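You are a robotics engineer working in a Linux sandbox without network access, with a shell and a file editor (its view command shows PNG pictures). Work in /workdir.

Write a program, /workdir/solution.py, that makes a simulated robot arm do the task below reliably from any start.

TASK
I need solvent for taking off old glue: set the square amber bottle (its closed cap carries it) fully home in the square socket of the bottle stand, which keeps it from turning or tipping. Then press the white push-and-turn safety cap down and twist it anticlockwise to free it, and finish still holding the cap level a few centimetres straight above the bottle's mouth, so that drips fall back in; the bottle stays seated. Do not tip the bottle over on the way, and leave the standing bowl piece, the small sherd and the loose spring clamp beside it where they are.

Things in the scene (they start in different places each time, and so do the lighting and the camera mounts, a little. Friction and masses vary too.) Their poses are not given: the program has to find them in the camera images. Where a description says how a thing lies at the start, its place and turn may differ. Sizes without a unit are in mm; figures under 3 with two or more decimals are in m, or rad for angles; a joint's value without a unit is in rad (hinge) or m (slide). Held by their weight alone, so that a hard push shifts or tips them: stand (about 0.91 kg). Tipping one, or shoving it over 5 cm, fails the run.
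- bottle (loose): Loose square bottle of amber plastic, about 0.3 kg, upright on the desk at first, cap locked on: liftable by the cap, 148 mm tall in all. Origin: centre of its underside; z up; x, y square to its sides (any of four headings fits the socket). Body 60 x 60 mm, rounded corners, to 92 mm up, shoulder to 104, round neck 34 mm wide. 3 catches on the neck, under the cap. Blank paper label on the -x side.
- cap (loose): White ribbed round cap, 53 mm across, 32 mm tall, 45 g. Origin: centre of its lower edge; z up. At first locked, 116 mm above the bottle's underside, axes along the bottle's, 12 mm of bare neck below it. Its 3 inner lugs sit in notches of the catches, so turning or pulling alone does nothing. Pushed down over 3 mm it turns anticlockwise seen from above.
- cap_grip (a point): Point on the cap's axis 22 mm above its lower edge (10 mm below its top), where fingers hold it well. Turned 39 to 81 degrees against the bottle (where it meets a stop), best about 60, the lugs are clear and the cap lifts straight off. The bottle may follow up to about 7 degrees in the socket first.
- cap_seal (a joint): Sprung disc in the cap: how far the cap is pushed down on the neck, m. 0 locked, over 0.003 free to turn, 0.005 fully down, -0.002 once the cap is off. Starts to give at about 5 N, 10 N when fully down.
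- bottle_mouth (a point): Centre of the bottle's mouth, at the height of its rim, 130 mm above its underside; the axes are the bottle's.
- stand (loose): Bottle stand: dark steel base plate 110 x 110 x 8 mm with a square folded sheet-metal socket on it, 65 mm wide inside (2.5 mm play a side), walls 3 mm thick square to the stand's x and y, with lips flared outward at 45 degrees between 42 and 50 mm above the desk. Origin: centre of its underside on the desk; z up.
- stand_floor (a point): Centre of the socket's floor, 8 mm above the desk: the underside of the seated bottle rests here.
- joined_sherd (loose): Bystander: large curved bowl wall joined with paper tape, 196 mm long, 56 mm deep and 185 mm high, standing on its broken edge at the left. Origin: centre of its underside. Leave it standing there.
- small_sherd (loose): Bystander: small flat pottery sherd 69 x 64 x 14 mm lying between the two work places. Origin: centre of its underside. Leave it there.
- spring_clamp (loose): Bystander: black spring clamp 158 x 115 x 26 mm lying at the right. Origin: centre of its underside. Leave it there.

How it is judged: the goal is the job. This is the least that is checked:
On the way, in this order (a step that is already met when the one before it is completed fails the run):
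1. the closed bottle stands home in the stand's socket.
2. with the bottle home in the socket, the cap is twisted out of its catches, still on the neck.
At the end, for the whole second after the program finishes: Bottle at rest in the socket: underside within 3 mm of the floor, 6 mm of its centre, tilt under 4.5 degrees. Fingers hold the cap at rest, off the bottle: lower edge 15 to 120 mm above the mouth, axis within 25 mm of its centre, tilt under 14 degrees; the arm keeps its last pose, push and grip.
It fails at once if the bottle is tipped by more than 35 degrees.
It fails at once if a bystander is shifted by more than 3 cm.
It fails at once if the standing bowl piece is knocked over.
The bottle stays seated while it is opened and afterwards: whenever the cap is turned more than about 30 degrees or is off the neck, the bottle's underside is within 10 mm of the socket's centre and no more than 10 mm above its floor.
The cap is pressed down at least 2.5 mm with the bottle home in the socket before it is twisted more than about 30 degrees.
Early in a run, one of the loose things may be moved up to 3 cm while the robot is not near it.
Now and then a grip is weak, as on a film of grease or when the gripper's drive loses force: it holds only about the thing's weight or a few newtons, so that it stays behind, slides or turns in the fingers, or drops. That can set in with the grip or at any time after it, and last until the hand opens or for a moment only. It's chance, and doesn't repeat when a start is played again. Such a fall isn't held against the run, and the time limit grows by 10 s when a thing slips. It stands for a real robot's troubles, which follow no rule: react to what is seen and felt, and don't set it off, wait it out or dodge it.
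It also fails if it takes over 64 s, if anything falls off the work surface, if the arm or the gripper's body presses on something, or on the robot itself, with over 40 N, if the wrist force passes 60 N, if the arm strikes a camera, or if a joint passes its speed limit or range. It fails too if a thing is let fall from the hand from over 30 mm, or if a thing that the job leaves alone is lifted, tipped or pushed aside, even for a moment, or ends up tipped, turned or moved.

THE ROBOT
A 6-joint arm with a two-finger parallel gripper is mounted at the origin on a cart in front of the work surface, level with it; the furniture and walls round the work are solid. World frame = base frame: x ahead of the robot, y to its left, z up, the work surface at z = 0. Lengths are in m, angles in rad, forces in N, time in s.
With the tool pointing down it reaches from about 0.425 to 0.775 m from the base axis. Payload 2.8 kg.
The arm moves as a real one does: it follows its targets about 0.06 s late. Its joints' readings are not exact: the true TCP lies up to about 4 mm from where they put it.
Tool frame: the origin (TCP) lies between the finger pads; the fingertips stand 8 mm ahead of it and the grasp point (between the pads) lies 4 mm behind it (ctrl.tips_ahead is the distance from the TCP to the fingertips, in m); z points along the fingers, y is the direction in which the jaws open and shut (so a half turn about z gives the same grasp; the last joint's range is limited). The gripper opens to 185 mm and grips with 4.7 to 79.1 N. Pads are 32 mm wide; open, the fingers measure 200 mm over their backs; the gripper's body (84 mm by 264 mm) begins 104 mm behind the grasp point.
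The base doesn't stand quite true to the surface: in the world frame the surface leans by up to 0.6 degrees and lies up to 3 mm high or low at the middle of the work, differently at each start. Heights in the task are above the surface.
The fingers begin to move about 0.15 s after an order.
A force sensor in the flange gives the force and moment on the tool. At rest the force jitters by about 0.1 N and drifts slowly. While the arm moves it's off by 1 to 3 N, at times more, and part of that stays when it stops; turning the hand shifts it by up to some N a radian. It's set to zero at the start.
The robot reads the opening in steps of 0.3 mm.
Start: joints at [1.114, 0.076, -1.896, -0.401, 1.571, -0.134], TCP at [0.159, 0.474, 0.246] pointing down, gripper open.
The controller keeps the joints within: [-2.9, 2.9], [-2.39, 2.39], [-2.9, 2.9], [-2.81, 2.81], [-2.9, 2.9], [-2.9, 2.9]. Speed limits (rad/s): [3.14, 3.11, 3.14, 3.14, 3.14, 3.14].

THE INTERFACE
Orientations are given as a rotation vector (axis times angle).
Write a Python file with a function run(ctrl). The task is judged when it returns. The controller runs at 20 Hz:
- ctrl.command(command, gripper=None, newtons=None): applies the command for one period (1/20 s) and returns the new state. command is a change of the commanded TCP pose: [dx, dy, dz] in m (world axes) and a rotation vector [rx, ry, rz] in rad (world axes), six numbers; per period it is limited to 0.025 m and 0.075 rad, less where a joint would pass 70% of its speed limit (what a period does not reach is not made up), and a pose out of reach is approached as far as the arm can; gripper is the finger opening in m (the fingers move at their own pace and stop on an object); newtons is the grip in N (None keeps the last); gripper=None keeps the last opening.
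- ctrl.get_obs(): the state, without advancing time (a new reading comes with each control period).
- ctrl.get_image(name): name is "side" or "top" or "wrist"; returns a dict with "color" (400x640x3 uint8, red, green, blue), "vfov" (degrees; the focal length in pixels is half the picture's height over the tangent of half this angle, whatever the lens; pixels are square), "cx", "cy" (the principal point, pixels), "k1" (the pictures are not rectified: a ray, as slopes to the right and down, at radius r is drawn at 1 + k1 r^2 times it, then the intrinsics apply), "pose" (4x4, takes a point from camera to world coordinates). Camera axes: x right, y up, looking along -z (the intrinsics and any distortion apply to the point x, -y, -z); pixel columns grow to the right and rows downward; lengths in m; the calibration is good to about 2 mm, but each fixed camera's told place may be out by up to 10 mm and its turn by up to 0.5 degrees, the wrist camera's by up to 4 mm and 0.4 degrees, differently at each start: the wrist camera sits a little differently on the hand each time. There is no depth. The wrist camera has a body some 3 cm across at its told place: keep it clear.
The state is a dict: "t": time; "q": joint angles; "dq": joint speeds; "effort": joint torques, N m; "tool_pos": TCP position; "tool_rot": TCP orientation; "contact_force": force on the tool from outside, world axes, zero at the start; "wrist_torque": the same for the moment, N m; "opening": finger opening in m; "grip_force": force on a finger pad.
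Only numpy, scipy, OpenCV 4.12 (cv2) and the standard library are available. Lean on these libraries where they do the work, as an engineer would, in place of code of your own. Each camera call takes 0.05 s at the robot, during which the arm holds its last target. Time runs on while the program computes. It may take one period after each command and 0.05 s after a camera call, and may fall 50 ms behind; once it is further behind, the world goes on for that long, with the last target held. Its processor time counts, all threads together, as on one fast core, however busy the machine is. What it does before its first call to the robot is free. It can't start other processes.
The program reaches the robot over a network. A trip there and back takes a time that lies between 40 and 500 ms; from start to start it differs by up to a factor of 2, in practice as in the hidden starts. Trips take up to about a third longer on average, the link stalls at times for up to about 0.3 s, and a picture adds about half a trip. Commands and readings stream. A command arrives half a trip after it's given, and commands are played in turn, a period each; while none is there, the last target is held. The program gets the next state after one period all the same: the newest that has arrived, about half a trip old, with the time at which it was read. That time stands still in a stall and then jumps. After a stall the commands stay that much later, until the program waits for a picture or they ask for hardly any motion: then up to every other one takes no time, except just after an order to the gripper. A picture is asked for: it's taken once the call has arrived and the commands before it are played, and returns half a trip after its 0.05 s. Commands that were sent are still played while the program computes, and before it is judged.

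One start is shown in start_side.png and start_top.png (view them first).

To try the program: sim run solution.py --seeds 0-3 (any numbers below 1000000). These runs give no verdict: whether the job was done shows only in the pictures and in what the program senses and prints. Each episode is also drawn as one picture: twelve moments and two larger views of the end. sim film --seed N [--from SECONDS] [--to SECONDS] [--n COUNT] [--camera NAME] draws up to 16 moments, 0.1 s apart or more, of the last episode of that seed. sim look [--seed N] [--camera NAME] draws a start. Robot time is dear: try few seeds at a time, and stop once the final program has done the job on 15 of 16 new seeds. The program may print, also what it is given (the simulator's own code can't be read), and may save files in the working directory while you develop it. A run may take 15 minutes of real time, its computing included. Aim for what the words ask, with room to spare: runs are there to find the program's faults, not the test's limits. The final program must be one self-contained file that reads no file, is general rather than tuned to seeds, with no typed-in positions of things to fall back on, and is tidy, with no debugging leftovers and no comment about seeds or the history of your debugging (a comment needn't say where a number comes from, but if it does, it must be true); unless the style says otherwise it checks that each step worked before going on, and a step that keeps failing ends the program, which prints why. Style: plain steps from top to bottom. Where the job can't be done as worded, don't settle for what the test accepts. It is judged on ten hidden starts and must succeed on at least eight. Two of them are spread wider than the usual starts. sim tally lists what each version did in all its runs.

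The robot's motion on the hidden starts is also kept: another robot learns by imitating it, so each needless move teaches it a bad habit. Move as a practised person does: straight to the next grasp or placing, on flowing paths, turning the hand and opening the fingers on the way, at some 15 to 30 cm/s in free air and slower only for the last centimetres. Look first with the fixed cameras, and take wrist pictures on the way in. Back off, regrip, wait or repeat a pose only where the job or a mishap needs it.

View /workdir/start_side.png

View /workdir/start_top.png

```bash
cd /workdir; ls -la; sim --help; sim run --help; sim look --help; sim film --help; nproc; python3 -c "import cv2,scipy;print(cv2.__version__)"
```

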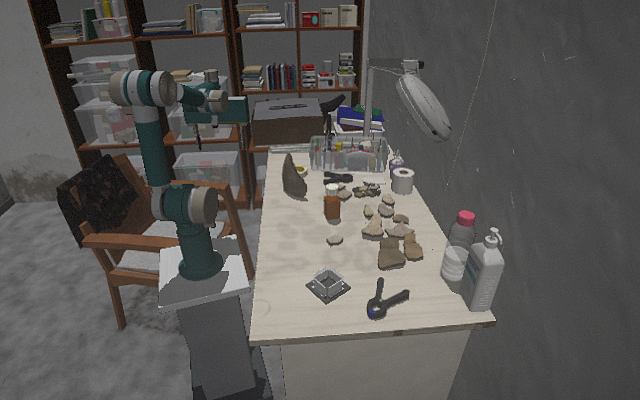

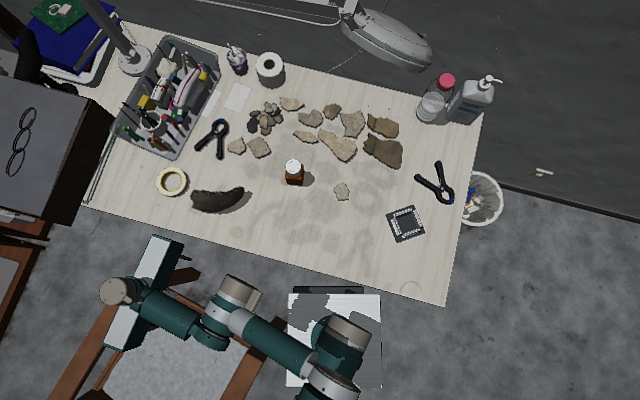

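```text
total 852
drwxr-xr-x  3 agent agent   4096 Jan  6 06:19 .
drwxr-xr-x 23 root  root    4096 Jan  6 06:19 ..
drwxr-xr-x  2 agent agent   4096 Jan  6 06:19 pics
-rw-r--r--  1 agent agent 442253 Jan  1  1970 start_side.png
-rw-r--r--  1 agent agent 414042 Jan  1  1970 start_top.png
usage: sim [-h] {run,look,film,tally} ...

positional arguments:
  {run,look,film,tally}

options:
  -h, --help            show this help message and exit
usage: sim run [-h] [--seeds SEEDS] [--film] program

positional arguments:
  program

options:
  -h, --help     show this help message and exit
  --seeds SEEDS
  --film
usage: sim look [-h] [--seed SEED] [--camera CAMERA]

options:
  -h, --help       show this help message and exit
  --seed SEED
  --camera CAMERA
usage: sim film [-h] [--seed SEED] [--from START] [--to STOP] [--n N]
                [--camera CAMERA]

options:
  -h, --help       show this help message and exit
  --seed SEED
  --from START
  --to STOP
  --n N
  --camera CAMERA
4
4.12.0
```

```bash
cd /workdir; for s in 0 1 2 3; do sim look --seed $s; done; sim look --seed 0 --camera wrist; ls -la pics; sim tally
```

```text
picture: /workdir/pics/look_1.png
picture: /workdir/pics/look_2.png
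picture: /workdir/pics/look_3.png
picture: /workdir/pics/look_4.png
picture: /workdir/pics/look_5.png
total 2108
drwxr-xr-x 2 agent agent   4096 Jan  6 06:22 .
drwxr-xr-x 3 agent agent   4096 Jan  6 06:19 ..
-rw-r--r-- 1 agent agent 443884 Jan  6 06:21 look_1.png
-rw-r--r-- 1 agent agent 446618 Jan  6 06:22 look_2.png
-rw-r--r-- 1 agent agent 448611 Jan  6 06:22 look_3.png
-rw-r--r-- 1 agent agent 446128 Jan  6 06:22 look_4.png
-rw-r--r-- 1 agent agent 352597 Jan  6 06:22 look_5.png
no runs yet
```

View /workdir/pics/look_1.png

View /workdir/pics/look_2.png

View /workdir/pics/look_5.png

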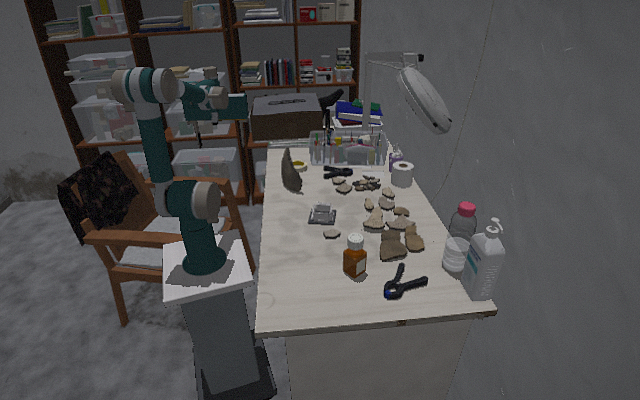

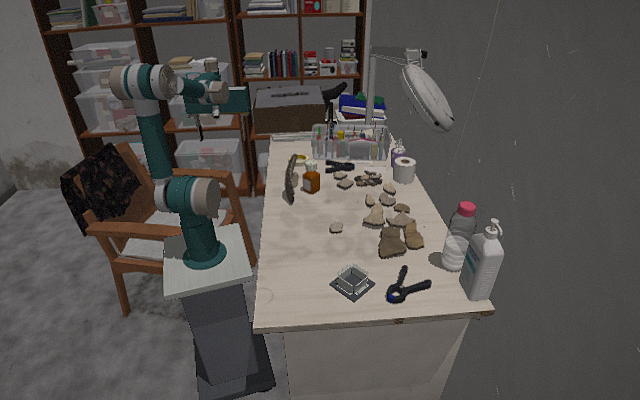

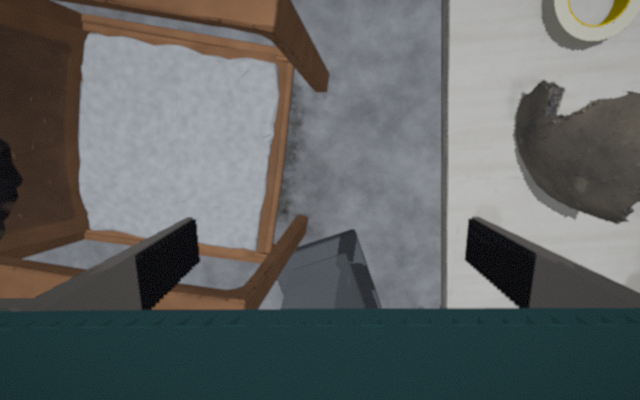

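```bash
cd /workdir; mkdir -p data; cat > probe.py <<'E'
import numpy as np, pickle, time, os
def run(ctrl):
    o=ctrl.get_obs(); print(o, ctrl.tips_ahead, [a for a in dir(ctrl) if not a.startswith('_')])
    d={'obs':o}
    for n in ('top','side','wrist'):
        d[n]=ctrl.get_image(n); print(n,{k:v for k,v in d[n].items() if k!='color'}, ctrl.get_obs()['t'])
    pickle.dump(d,open('/workdir/data/p%d.pkl'%(time.time_ns()),'wb'))
E
time sim run probe.py --seeds 0-7; ls data
```

```text
seed 0: ran (1.96 s)
  peaks (forces smoothed over 0.04 s; joint_speed as a share of its limit): {'wrist_N': 0.02, 'joint_speed': 0.0}
  printed:
    {'t': 0.0, 'q': array([ 1.11399705,  0.07675452, -1.89645195, -0.40047507,  1.57080071,
           -0.13401019]), 'dq': array([ 0.00123186, -0.00074035, -0.00294398, -0.00069428, -0.00211455,
           -0.00014061]), 'effort': array([-1.43817992e-02, -2.06977605e+01,  1.80626194e+01, -5.41100126e+00,
           -6.02310177e-03,  7.52972461e-03]), 'tool_pos': array([0.1583829 , 0.47375974, 0.24570884]), 'tool_rot': array([ 2.54880915,  1.83506737, -0.00268441]), 'contact_force': array([0., 0., 0.]), 'wrist_torque': array([-3.98621999e-05, -5.60873888e-04,  3.39278448e-04]), 'grip_force': 0.0, 'opening': 0.18450699999999998} 0.008 ['MotionError', 'command', 'get_image', 'get_obs', 'tips_ahead']
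    top {'vfov': 53.74155703875811, 'cx': 316.2662673110414, 'cy': 194.23270273628987, 'k1': 0.021523152732485958, 'pose': array([[-0.00711572,  0.97759068, -0.21039447,  0.21458843],
           [-0.9999632 , -0.00796464, -0.00318783,  0.07871135],
           [-0.00479211,  0.21036404,  0.97761138,  1.39456845],
           [ 0.        ,  0.        ,  0.        ,  1.        ]])} 0.1667
    side {'vfov': 57.7265480929749, 'cx': 319.7156785435563, 'cy': 202.016474693257, 'k1': -0.08141898121028109, 'pose': array([[ 0.9377412 ,  0.20238877, -0.28227686,  0.0638411 ],
           [-0.34638024,  0.48470223, -0.80317151, -1.09369503],
           [-0.02573267,  0.85094214,  0.52462872,  0.86006762],
           [ 0.        ,  0.        ,  0.        ,  1.        ]])} 0.375
    wrist {'vfov': 64.75765226813404, 'cx': 326.1517964534631, 'cy': 202.6200913151646, 'k1': 0.009910166516361044, 'pose': array([[ 9.47978332e-01,  3.11147114e-01,  6.72648137e-02,
             1.76809648e-01],
           [-3.18334598e-01,  9.26842809e-01,  1.99061528e-01,
             5.39598946e-01],
           [-4.06489106e-04, -2.10118732e-01,  9.77675791e-01,
             4.47174173e-01],
           [ 0.00000000e+00,  0.00000000e+00,  0.00000000e+00,
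             1.00000000e+00]])} 0.6
seed 1: ran (1.86 s)
  peaks (forces smoothed over 0.04 s; joint_speed as a share of its limit): {'wrist_N': 0.03, 'joint_speed': 0.0}
  printed:
    {'t': 0.0, 'q': array([ 1.11400779,  0.07675022, -1.89645951, -0.40048161,  1.57080448,
           -0.13399757]), 'dq': array([-5.11310697e-04,  6.03104749e-04, -2.29812753e-03, -7.89173555e-05,
            3.14944426e-03,  2.29577897e-03]), 'effort': array([-1.60868108e-01, -2.76481064e+01,  1.81326058e+01, -5.42162083e+00,
            6.44843267e-03,  1.72746423e-02]), 'tool_pos': array([0.15837644, 0.47376097, 0.24570882]), 'tool_rot': array([ 2.54881481,  1.8350678 , -0.00268265]), 'contact_force': array([0., 0., 0.]), 'wrist_torque': array([0.00650085, 0.00433365, 0.00244959]), 'grip_force': 0.0, 'opening': 0.18450699999999998} 0.008 ['MotionError', 'command', 'get_image', 'get_obs', 'tips_ahead']
    top {'vfov': 53.74155703875811, 'cx': 316.2662673110414, 'cy': 194.23270273628987, 'k1': 0.021523152732485958, 'pose': array([[-1.88309961e-02,  9.83705726e-01, -1.78797199e-01,
             2.20644471e-01],
           [-9.99821856e-01, -1.82976921e-02,  4.63148760e-03,
             7.80508974e-02],
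           [ 1.28444478e-03,  1.78852563e-01,  9.83875048e-01,
             1.38616071e+00],
           [ 0.00000000e+00,  0.00000000e+00,  0.00000000e+00,
             1.00000000e+00]])} 0.1417
    side {'vfov': 57.7265480929749, 'cx': 319.7156785435563, 'cy': 202.016474693257, 'k1': -0.08141898121028109, 'pose': array([[ 0.94237683,  0.2009185 , -0.26750266,  0.08875498],
           [-0.3340634 ,  0.52186696, -0.78489268, -1.08382669],
           [-0.01809866,  0.82902752,  0.55891485,  0.89121723],
           [ 0.        ,  0.        ,  0.        ,  1.        ]])} 0.3333
    wrist {'vfov': 64.75765226813404, 'cx': 326.1517964534631, 'cy': 202.6200913151646, 'k1': 0.009910166516361044, 'pose': array([[ 9.47980159e-01,  3.11142230e-01,  6.72616614e-02,
             1.76804273e-01],
           [-3.18329158e-01,  9.26846571e-01,  1.99052711e-01,
             5.39599170e-01],
           [-4.07535718e-04, -2.10109369e-01,  9.77677803e-01,
             4.47180384e-01],
           [ 0.00000000e+00,  0.00000000e+00,  0.00000000e+00,
             1.00000000e+00]])} 0.5167
seed 2: ran (1.81 s)
  peaks (forces smoothed over 0.04 s; joint_speed as a share of its limit): {'wrist_N': 0.02, 'joint_speed': 0.0}
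  printed:
    {'t': 0.0, 'q': array([ 1.11400683,  0.07675707, -1.89645492, -0.40047393,  1.57079634,
           -0.1339939 ]), 'dq': array([-0.00095432, -0.00151798,  0.00220532,  0.00121202,  0.0015921 ,
           -0.00209149]), 'effort': array([ 2.10278294e-02, -2.80263707e+01,  1.80468618e+01, -5.40777545e+00,
           -2.34528629e-03, -1.32948931e-02]), 'tool_pos': array([0.15837868, 0.47375943, 0.24570594]), 'tool_rot': array([ 2.54880942,  1.83505498, -0.0026904 ]), 'contact_force': array([0., 0., 0.]), 'wrist_torque': array([-9.97953816e-05,  9.44431083e-04,  7.12189296e-04]), 'grip_force': 0.0, 'opening': 0.18450699999999998} 0.008 ['MotionError', 'command', 'get_image', 'get_obs', 'tips_ahead']
    top {'vfov': 53.74155703875811, 'cx': 316.2662673110414, 'cy': 194.23270273628987, 'k1': 0.021523152732485958, 'pose': array([[-0.02512851,  0.97755611, -0.20917126,  0.19646179],
           [-0.99955709, -0.02790616, -0.01033821,  0.05802436],
           [-0.01594335,  0.20881883,  0.97782437,  1.41631878],
           [ 0.        ,  0.        ,  0.        ,  1.        ]])} 0.125
    side {'vfov': 57.7265480929749, 'cx': 319.7156785435563, 'cy': 202.016474693257, 'k1': -0.08141898121028109, 'pose': array([[ 0.942449  ,  0.18408491, -0.27911043,  0.08602602],
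           [-0.33403479,  0.48216356, -0.80990065, -1.09299773],
           [-0.01451361,  0.85652265,  0.51590533,  0.8739197 ],
           [ 0.        ,  0.        ,  0.        ,  1.        ]])} 0.2917
    wrist {'vfov': 64.75765226813404, 'cx': 326.1517964534631, 'cy': 202.6200913151646, 'k1': 0.009910166516361044, 'pose': array([[ 9.47977908e-01,  3.11148559e-01,  6.72641057e-02,
             1.76806135e-01],
           [-3.18335862e-01,  9.26842510e-01,  1.99060898e-01,
             5.39597318e-01],
           [-4.05720907e-04, -2.10117911e-01,  9.77675968e-01,
             4.47177830e-01],
           [ 0.00000000e+00,  0.00000000e+00,  0.00000000e+00,
             1.00000000e+00]])} 0.4667
seed 3: ran (1.8 s)
  peaks (forces smoothed over 0.04 s; joint_speed as a share of its limit): {'wrist_N': 0.03, 'joint_speed': 0.0}
  printed:
    {'t': 0.0, 'q': array([ 1.1139951 ,  0.07675636, -1.89645928, -0.40047602,  1.57080305,
           -0.13400045]), 'dq': array([-0.00121311,  0.00144574,  0.00033067,  0.00116067, -0.0004309 ,
           -0.00135286]), 'effort': array([ 1.93879589e-01, -2.80583174e+01,  1.80414616e+01, -5.38698236e+00,
            2.25142274e-02, -2.43151542e-03]), 'tool_pos': array([0.15838212, 0.4737574 , 0.2457047 ]), 'tool_rot': array([ 2.54881839,  1.83505141, -0.00269754]), 'contact_force': array([0., 0., 0.]), 'wrist_torque': array([-0.00511776,  0.00080158,  0.00390139]), 'grip_force': 0.0, 'opening': 0.18450699999999998} 0.008 ['MotionError', 'command', 'get_image', 'get_obs', 'tips_ahead']
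    top {'vfov': 53.74155703875811, 'cx': 316.2662673110414, 'cy': 194.23270273628987, 'k1': 0.021523152732485958, 'pose': array([[-0.01207001,  0.97902313, -0.2033913 ,  0.19975224],
           [-0.99990916, -0.01303785, -0.00341923,  0.06362132],
           [-0.00599929,  0.20333155,  0.97909156,  1.40644957],
           [ 0.        ,  0.        ,  0.        ,  1.        ]])} 0.1333
    side {'vfov': 57.7265480929749, 'cx': 319.7156785435563, 'cy': 202.016474693257, 'k1': -0.08141898121028109, 'pose': array([[ 0.94452383,  0.14591648, -0.29425008,  0.05452845],
           [-0.3264716 ,  0.51511107, -0.79251302, -1.09009344],
           [ 0.03593076,  0.84461173,  0.53417227,  0.870781  ],
           [ 0.        ,  0.        ,  0.        ,  1.        ]])} 0.3
    wrist {'vfov': 64.75765226813404, 'cx': 326.1517964534631, 'cy': 202.6200913151646, 'k1': 0.009910166516361044, 'pose': array([[ 9.47975614e-01,  3.11156340e-01,  6.72604491e-02,
             1.76813399e-01],
           [-3.18342702e-01,  9.26840091e-01,  1.99061223e-01,
             5.39597086e-01],
           [-4.00518967e-04, -2.10117059e-01,  9.77676154e-01,
             4.47176372e-01],
           [ 0.00000000e+00,  0.00000000e+00,  0.00000000e+00,
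             1.00000000e+00]])} 0.4667
seed 4: ran (2.33 s, 0.48 s of it while the program computed)
  peaks (forces smoothed over 0.04 s; joint_speed as a share of its limit): {'wrist_N': 0.02, 'joint_speed': 0.0}
  printed:
    {'t': 0.0, 'q': array([ 1.1140066 ,  0.07675048, -1.89645765, -0.40047373,  1.57080422,
           -0.13400031]), 'dq': array([-0.00015454,  0.00068073, -0.00071439, -0.0016365 , -0.00142617,
            0.00099523]), 'effort': array([-1.09219875e-01, -2.76801441e+01,  1.81186349e+01, -5.41622022e+00,
           -2.42181073e-02, -1.02344723e-02]), 'tool_pos': array([0.15837643, 0.47375946, 0.24570789]), 'tool_rot': array([ 2.5488108 ,  1.83506793, -0.00269116]), 'contact_force': array([0., 0., 0.]), 'wrist_torque': array([ 0.00090785, -0.00169798,  0.00794572]), 'grip_force': 0.0, 'opening': 0.18450699999999998} 0.008 ['MotionError', 'command', 'get_image', 'get_obs', 'tips_ahead']
    top {'vfov': 53.74155703875811, 'cx': 316.2662673110414, 'cy': 194.23270273628987, 'k1': 0.021523152732485958, 'pose': array([[-0.07435527,  0.9756196 , -0.20648894,  0.22029679],
           [-0.99722172, -0.07367461,  0.01099474,  0.07735441],
           [-0.00448631,  0.20673278,  0.97838716,  1.38347343],
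           [ 0.        ,  0.        ,  0.        ,  1.        ]])} 0.625
    side {'vfov': 57.7265480929749, 'cx': 319.7156785435563, 'cy': 202.016474693257, 'k1': -0.08141898121028109, 'pose': array([[ 0.94308838,  0.17124612, -0.28505978,  0.0754652 ],
           [-0.33237287,  0.51275763, -0.79158568, -1.08284652],
           [ 0.0106106 ,  0.84128139,  0.54049333,  0.89553033],
           [ 0.        ,  0.        ,  0.        ,  1.        ]])} 0.8083
    wrist {'vfov': 64.75765226813404, 'cx': 326.1517964534631, 'cy': 202.6200913151646, 'k1': 0.009910166516361044, 'pose': array([[ 9.47979517e-01,  3.11144384e-01,  6.72607482e-02,
             1.76805937e-01],
           [-3.18331072e-01,  9.26845763e-01,  1.99053411e-01,
             5.39599329e-01],
           [-4.05988559e-04, -2.10109742e-01,  9.77677724e-01,
             4.47180490e-01],
           [ 0.00000000e+00,  0.00000000e+00,  0.00000000e+00,
             1.00000000e+00]])} 0.9917
seed 5: ran (1.97 s, 0.07 s of it while the program computed)
  peaks (forces smoothed over 0.04 s; joint_speed as a share of its limit): {'wrist_N': 0.03, 'joint_speed': 0.0}
  printed:
    {'t': 0.0, 'q': array([ 1.11400474,  0.07675558, -1.89645733, -0.40048152,  1.57080463,
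           -0.13400656]), 'dq': array([ 0.00062438,  0.0029511 , -0.00043793, -0.00148342,  0.00094054,
           -0.00020165]), 'effort': array([-3.04789566e-02, -2.08526943e+01,  1.80194761e+01, -5.39088940e+00,
           -2.83923582e-02,  8.69129021e-03]), 'tool_pos': array([0.15837817, 0.47376114, 0.24570716]), 'tool_rot': array([ 2.54880823,  1.83507455, -0.0026873 ]), 'contact_force': array([0., 0., 0.]), 'wrist_torque': array([-0.00764689, -0.0026895 , -0.00065239]), 'grip_force': 0.0, 'opening': 0.18450699999999998} 0.008 ['MotionError', 'command', 'get_image', 'get_obs', 'tips_ahead']
    top {'vfov': 53.74155703875811, 'cx': 316.2662673110414, 'cy': 194.23270273628987, 'k1': 0.021523152732485958, 'pose': array([[-0.03898126,  0.97514757, -0.21810014,  0.18812454],
           [-0.99916564, -0.04070025, -0.003393  ,  0.0622645 ],
           [-0.0121854 ,  0.2177859 ,  0.9759205 ,  1.40932915],
           [ 0.        ,  0.        ,  0.        ,  1.        ]])} 0.225
    side {'vfov': 57.7265480929749, 'cx': 319.7156785435563, 'cy': 202.016474693257, 'k1': -0.08141898121028109, 'pose': array([[ 0.94914431,  0.18004507, -0.25828055,  0.09030204],
           [-0.31416509,  0.48787262, -0.81442041, -1.10237599],
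           [-0.02062437,  0.85414523,  0.5196254 ,  0.86472158],
           [ 0.        ,  0.        ,  0.        ,  1.        ]])} 0.425
    wrist {'vfov': 64.75765226813404, 'cx': 326.1517964534631, 'cy': 202.6200913151646, 'k1': 0.009910166516361044, 'pose': array([[ 9.47978552e-01,  3.11146156e-01,  6.72661467e-02,
             1.76806025e-01],
           [-3.18333943e-01,  9.26842605e-01,  1.99063523e-01,
             5.39598000e-01],
           [-4.07280565e-04, -2.10121048e-01,  9.77675293e-01,
             4.47175041e-01],
           [ 0.00000000e+00,  0.00000000e+00,  0.00000000e+00,
             1.00000000e+00]])} 0.625
seed 6: ran (1.97 s)
  peaks (forces smoothed over 0.04 s; joint_speed as a share of its limit): {'wrist_N': 0.02, 'joint_speed': 0.0}
  printed:
    {'t': 0.0, 'q': array([ 1.11400185,  0.07674953, -1.89645879, -0.40047945,  1.57079778,
           -0.13399462]), 'dq': array([-0.00133819,  0.00262488,  0.00034233, -0.00138527, -0.00104124,
            0.0007715 ]), 'effort': array([-1.55217775e-01, -2.05951269e+01,  1.81039306e+01, -5.39618199e+00,
            5.38264267e-03,  8.23330866e-03]), 'tool_pos': array([0.15838076, 0.47375896, 0.24570904]), 'tool_rot': array([ 2.54881788,  1.83505282, -0.00267874]), 'contact_force': array([0., 0., 0.]), 'wrist_torque': array([ 0.00094582, -0.00511742,  0.00352865]), 'grip_force': 0.0, 'opening': 0.18450699999999998} 0.008 ['MotionError', 'command', 'get_image', 'get_obs', 'tips_ahead']
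    top {'vfov': 53.74155703875811, 'cx': 316.2662673110414, 'cy': 194.23270273628987, 'k1': 0.021523152732485958, 'pose': array([[ 0.0594588 ,  0.97876453, -0.19617503,  0.20396801],
           [-0.99820729,  0.05964562, -0.00496081,  0.05419002],
           [ 0.00684551,  0.1961183 ,  0.98055635,  1.41828559],
           [ 0.        ,  0.        ,  0.        ,  1.        ]])} 0.1667
    side {'vfov': 57.7265480929749, 'cx': 319.7156785435563, 'cy': 202.016474693257, 'k1': -0.08141898121028109, 'pose': array([[ 9.44129753e-01,  1.75552905e-01, -2.78926850e-01,
             7.12685895e-02],
           [-3.29573265e-01,  5.04672164e-01, -7.97926983e-01,
            -1.09175020e+00],
           [ 6.88217069e-04,  8.45273438e-01,  5.34333550e-01,
             8.94463120e-01],
           [ 0.00000000e+00,  0.00000000e+00,  0.00000000e+00,
             1.00000000e+00]])} 0.3917
    wrist {'vfov': 64.75765226813404, 'cx': 326.1517964534631, 'cy': 202.6200913151646, 'k1': 0.009910166516361044, 'pose': array([[ 9.47979895e-01,  3.11142598e-01,  6.72636835e-02,
             1.76805426e-01],
           [-3.18329943e-01,  9.26845429e-01,  1.99056773e-01,
             5.39599858e-01],
           [-4.07996175e-04, -2.10113863e-01,  9.77676837e-01,
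             4.47177711e-01],
           [ 0.00000000e+00,  0.00000000e+00,  0.00000000e+00,
             1.00000000e+00]])} 0.6167
seed 7: ran (1.86 s)
  peaks (forces smoothed over 0.04 s; joint_speed as a share of its limit): {'wrist_N': 0.02, 'joint_speed': 0.0}
  printed:
    {'t': 0.0, 'q': array([ 1.11399511,  0.07676217, -1.89645819, -0.4004853 ,  1.57080159,
           -0.13400485]), 'dq': array([-1.40939396e-03,  9.44832652e-05,  4.29222409e-04,  5.93198116e-04,
            2.13639617e-03, -1.84909463e-03]), 'effort': array([ 7.26351374e-02, -2.08434800e+01,  1.80140388e+01, -5.36154753e+00,
           -1.28542430e-02, -2.58032346e-02]), 'tool_pos': array([0.15838372, 0.47375978, 0.2457043 ]), 'tool_rot': array([ 2.54881505,  1.83505753, -0.00269015]), 'contact_force': array([0., 0., 0.]), 'wrist_torque': array([ 0.00603049, -0.00210198, -0.00556798]), 'grip_force': 0.0, 'opening': 0.18450699999999998} 0.008 ['MotionError', 'command', 'get_image', 'get_obs', 'tips_ahead']
    top {'vfov': 53.74155703875811, 'cx': 316.2662673110414, 'cy': 194.23270273628987, 'k1': 0.021523152732485958, 'pose': array([[-0.01381151,  0.97908973, -0.20295947,  0.20301383],
           [-0.99977126, -0.01020718,  0.0187949 ,  0.07288149],
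           [ 0.01633025,  0.20317263,  0.97900674,  1.38207457],
           [ 0.        ,  0.        ,  0.        ,  1.        ]])} 0.1417
    side {'vfov': 57.7265480929749, 'cx': 319.7156785435563, 'cy': 202.016474693257, 'k1': -0.08141898121028109, 'pose': array([[ 0.94890419,  0.14427306, -0.28065301,  0.06050229],
           [-0.31493775,  0.48898507, -0.81345425, -1.11262647],
           [ 0.01987561,  0.86027838,  0.50943702,  0.85036903],
           [ 0.        ,  0.        ,  0.        ,  1.        ]])} 0.3333
    wrist {'vfov': 64.75765226813404, 'cx': 326.1517964534631, 'cy': 202.6200913151646, 'k1': 0.009910166516361044, 'pose': array([[ 9.47977210e-01,  3.11150593e-01,  6.72645392e-02,
             1.76810350e-01],
           [-3.18337942e-01,  9.26841201e-01,  1.99063667e-01,
             5.39601174e-01],
           [-4.04768429e-04, -2.10120674e-01,  9.77675375e-01,
             4.47175874e-01],
           [ 0.00000000e+00,  0.00000000e+00,  0.00000000e+00,
             1.00000000e+00]])} 0.5167
8 run
p1799216595802574289.pkl
p1799216596398065852.pkl
p1799216596539070896.pkl
p1799216596824072349.pkl
p1799216632373641357.pkl
p1799216636470043952.pkl
p1799216636938061533.pkl
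p1799216639487633167.pkl

real	1m5.798s
user	0m0.044s
sys	0m0.014s
```

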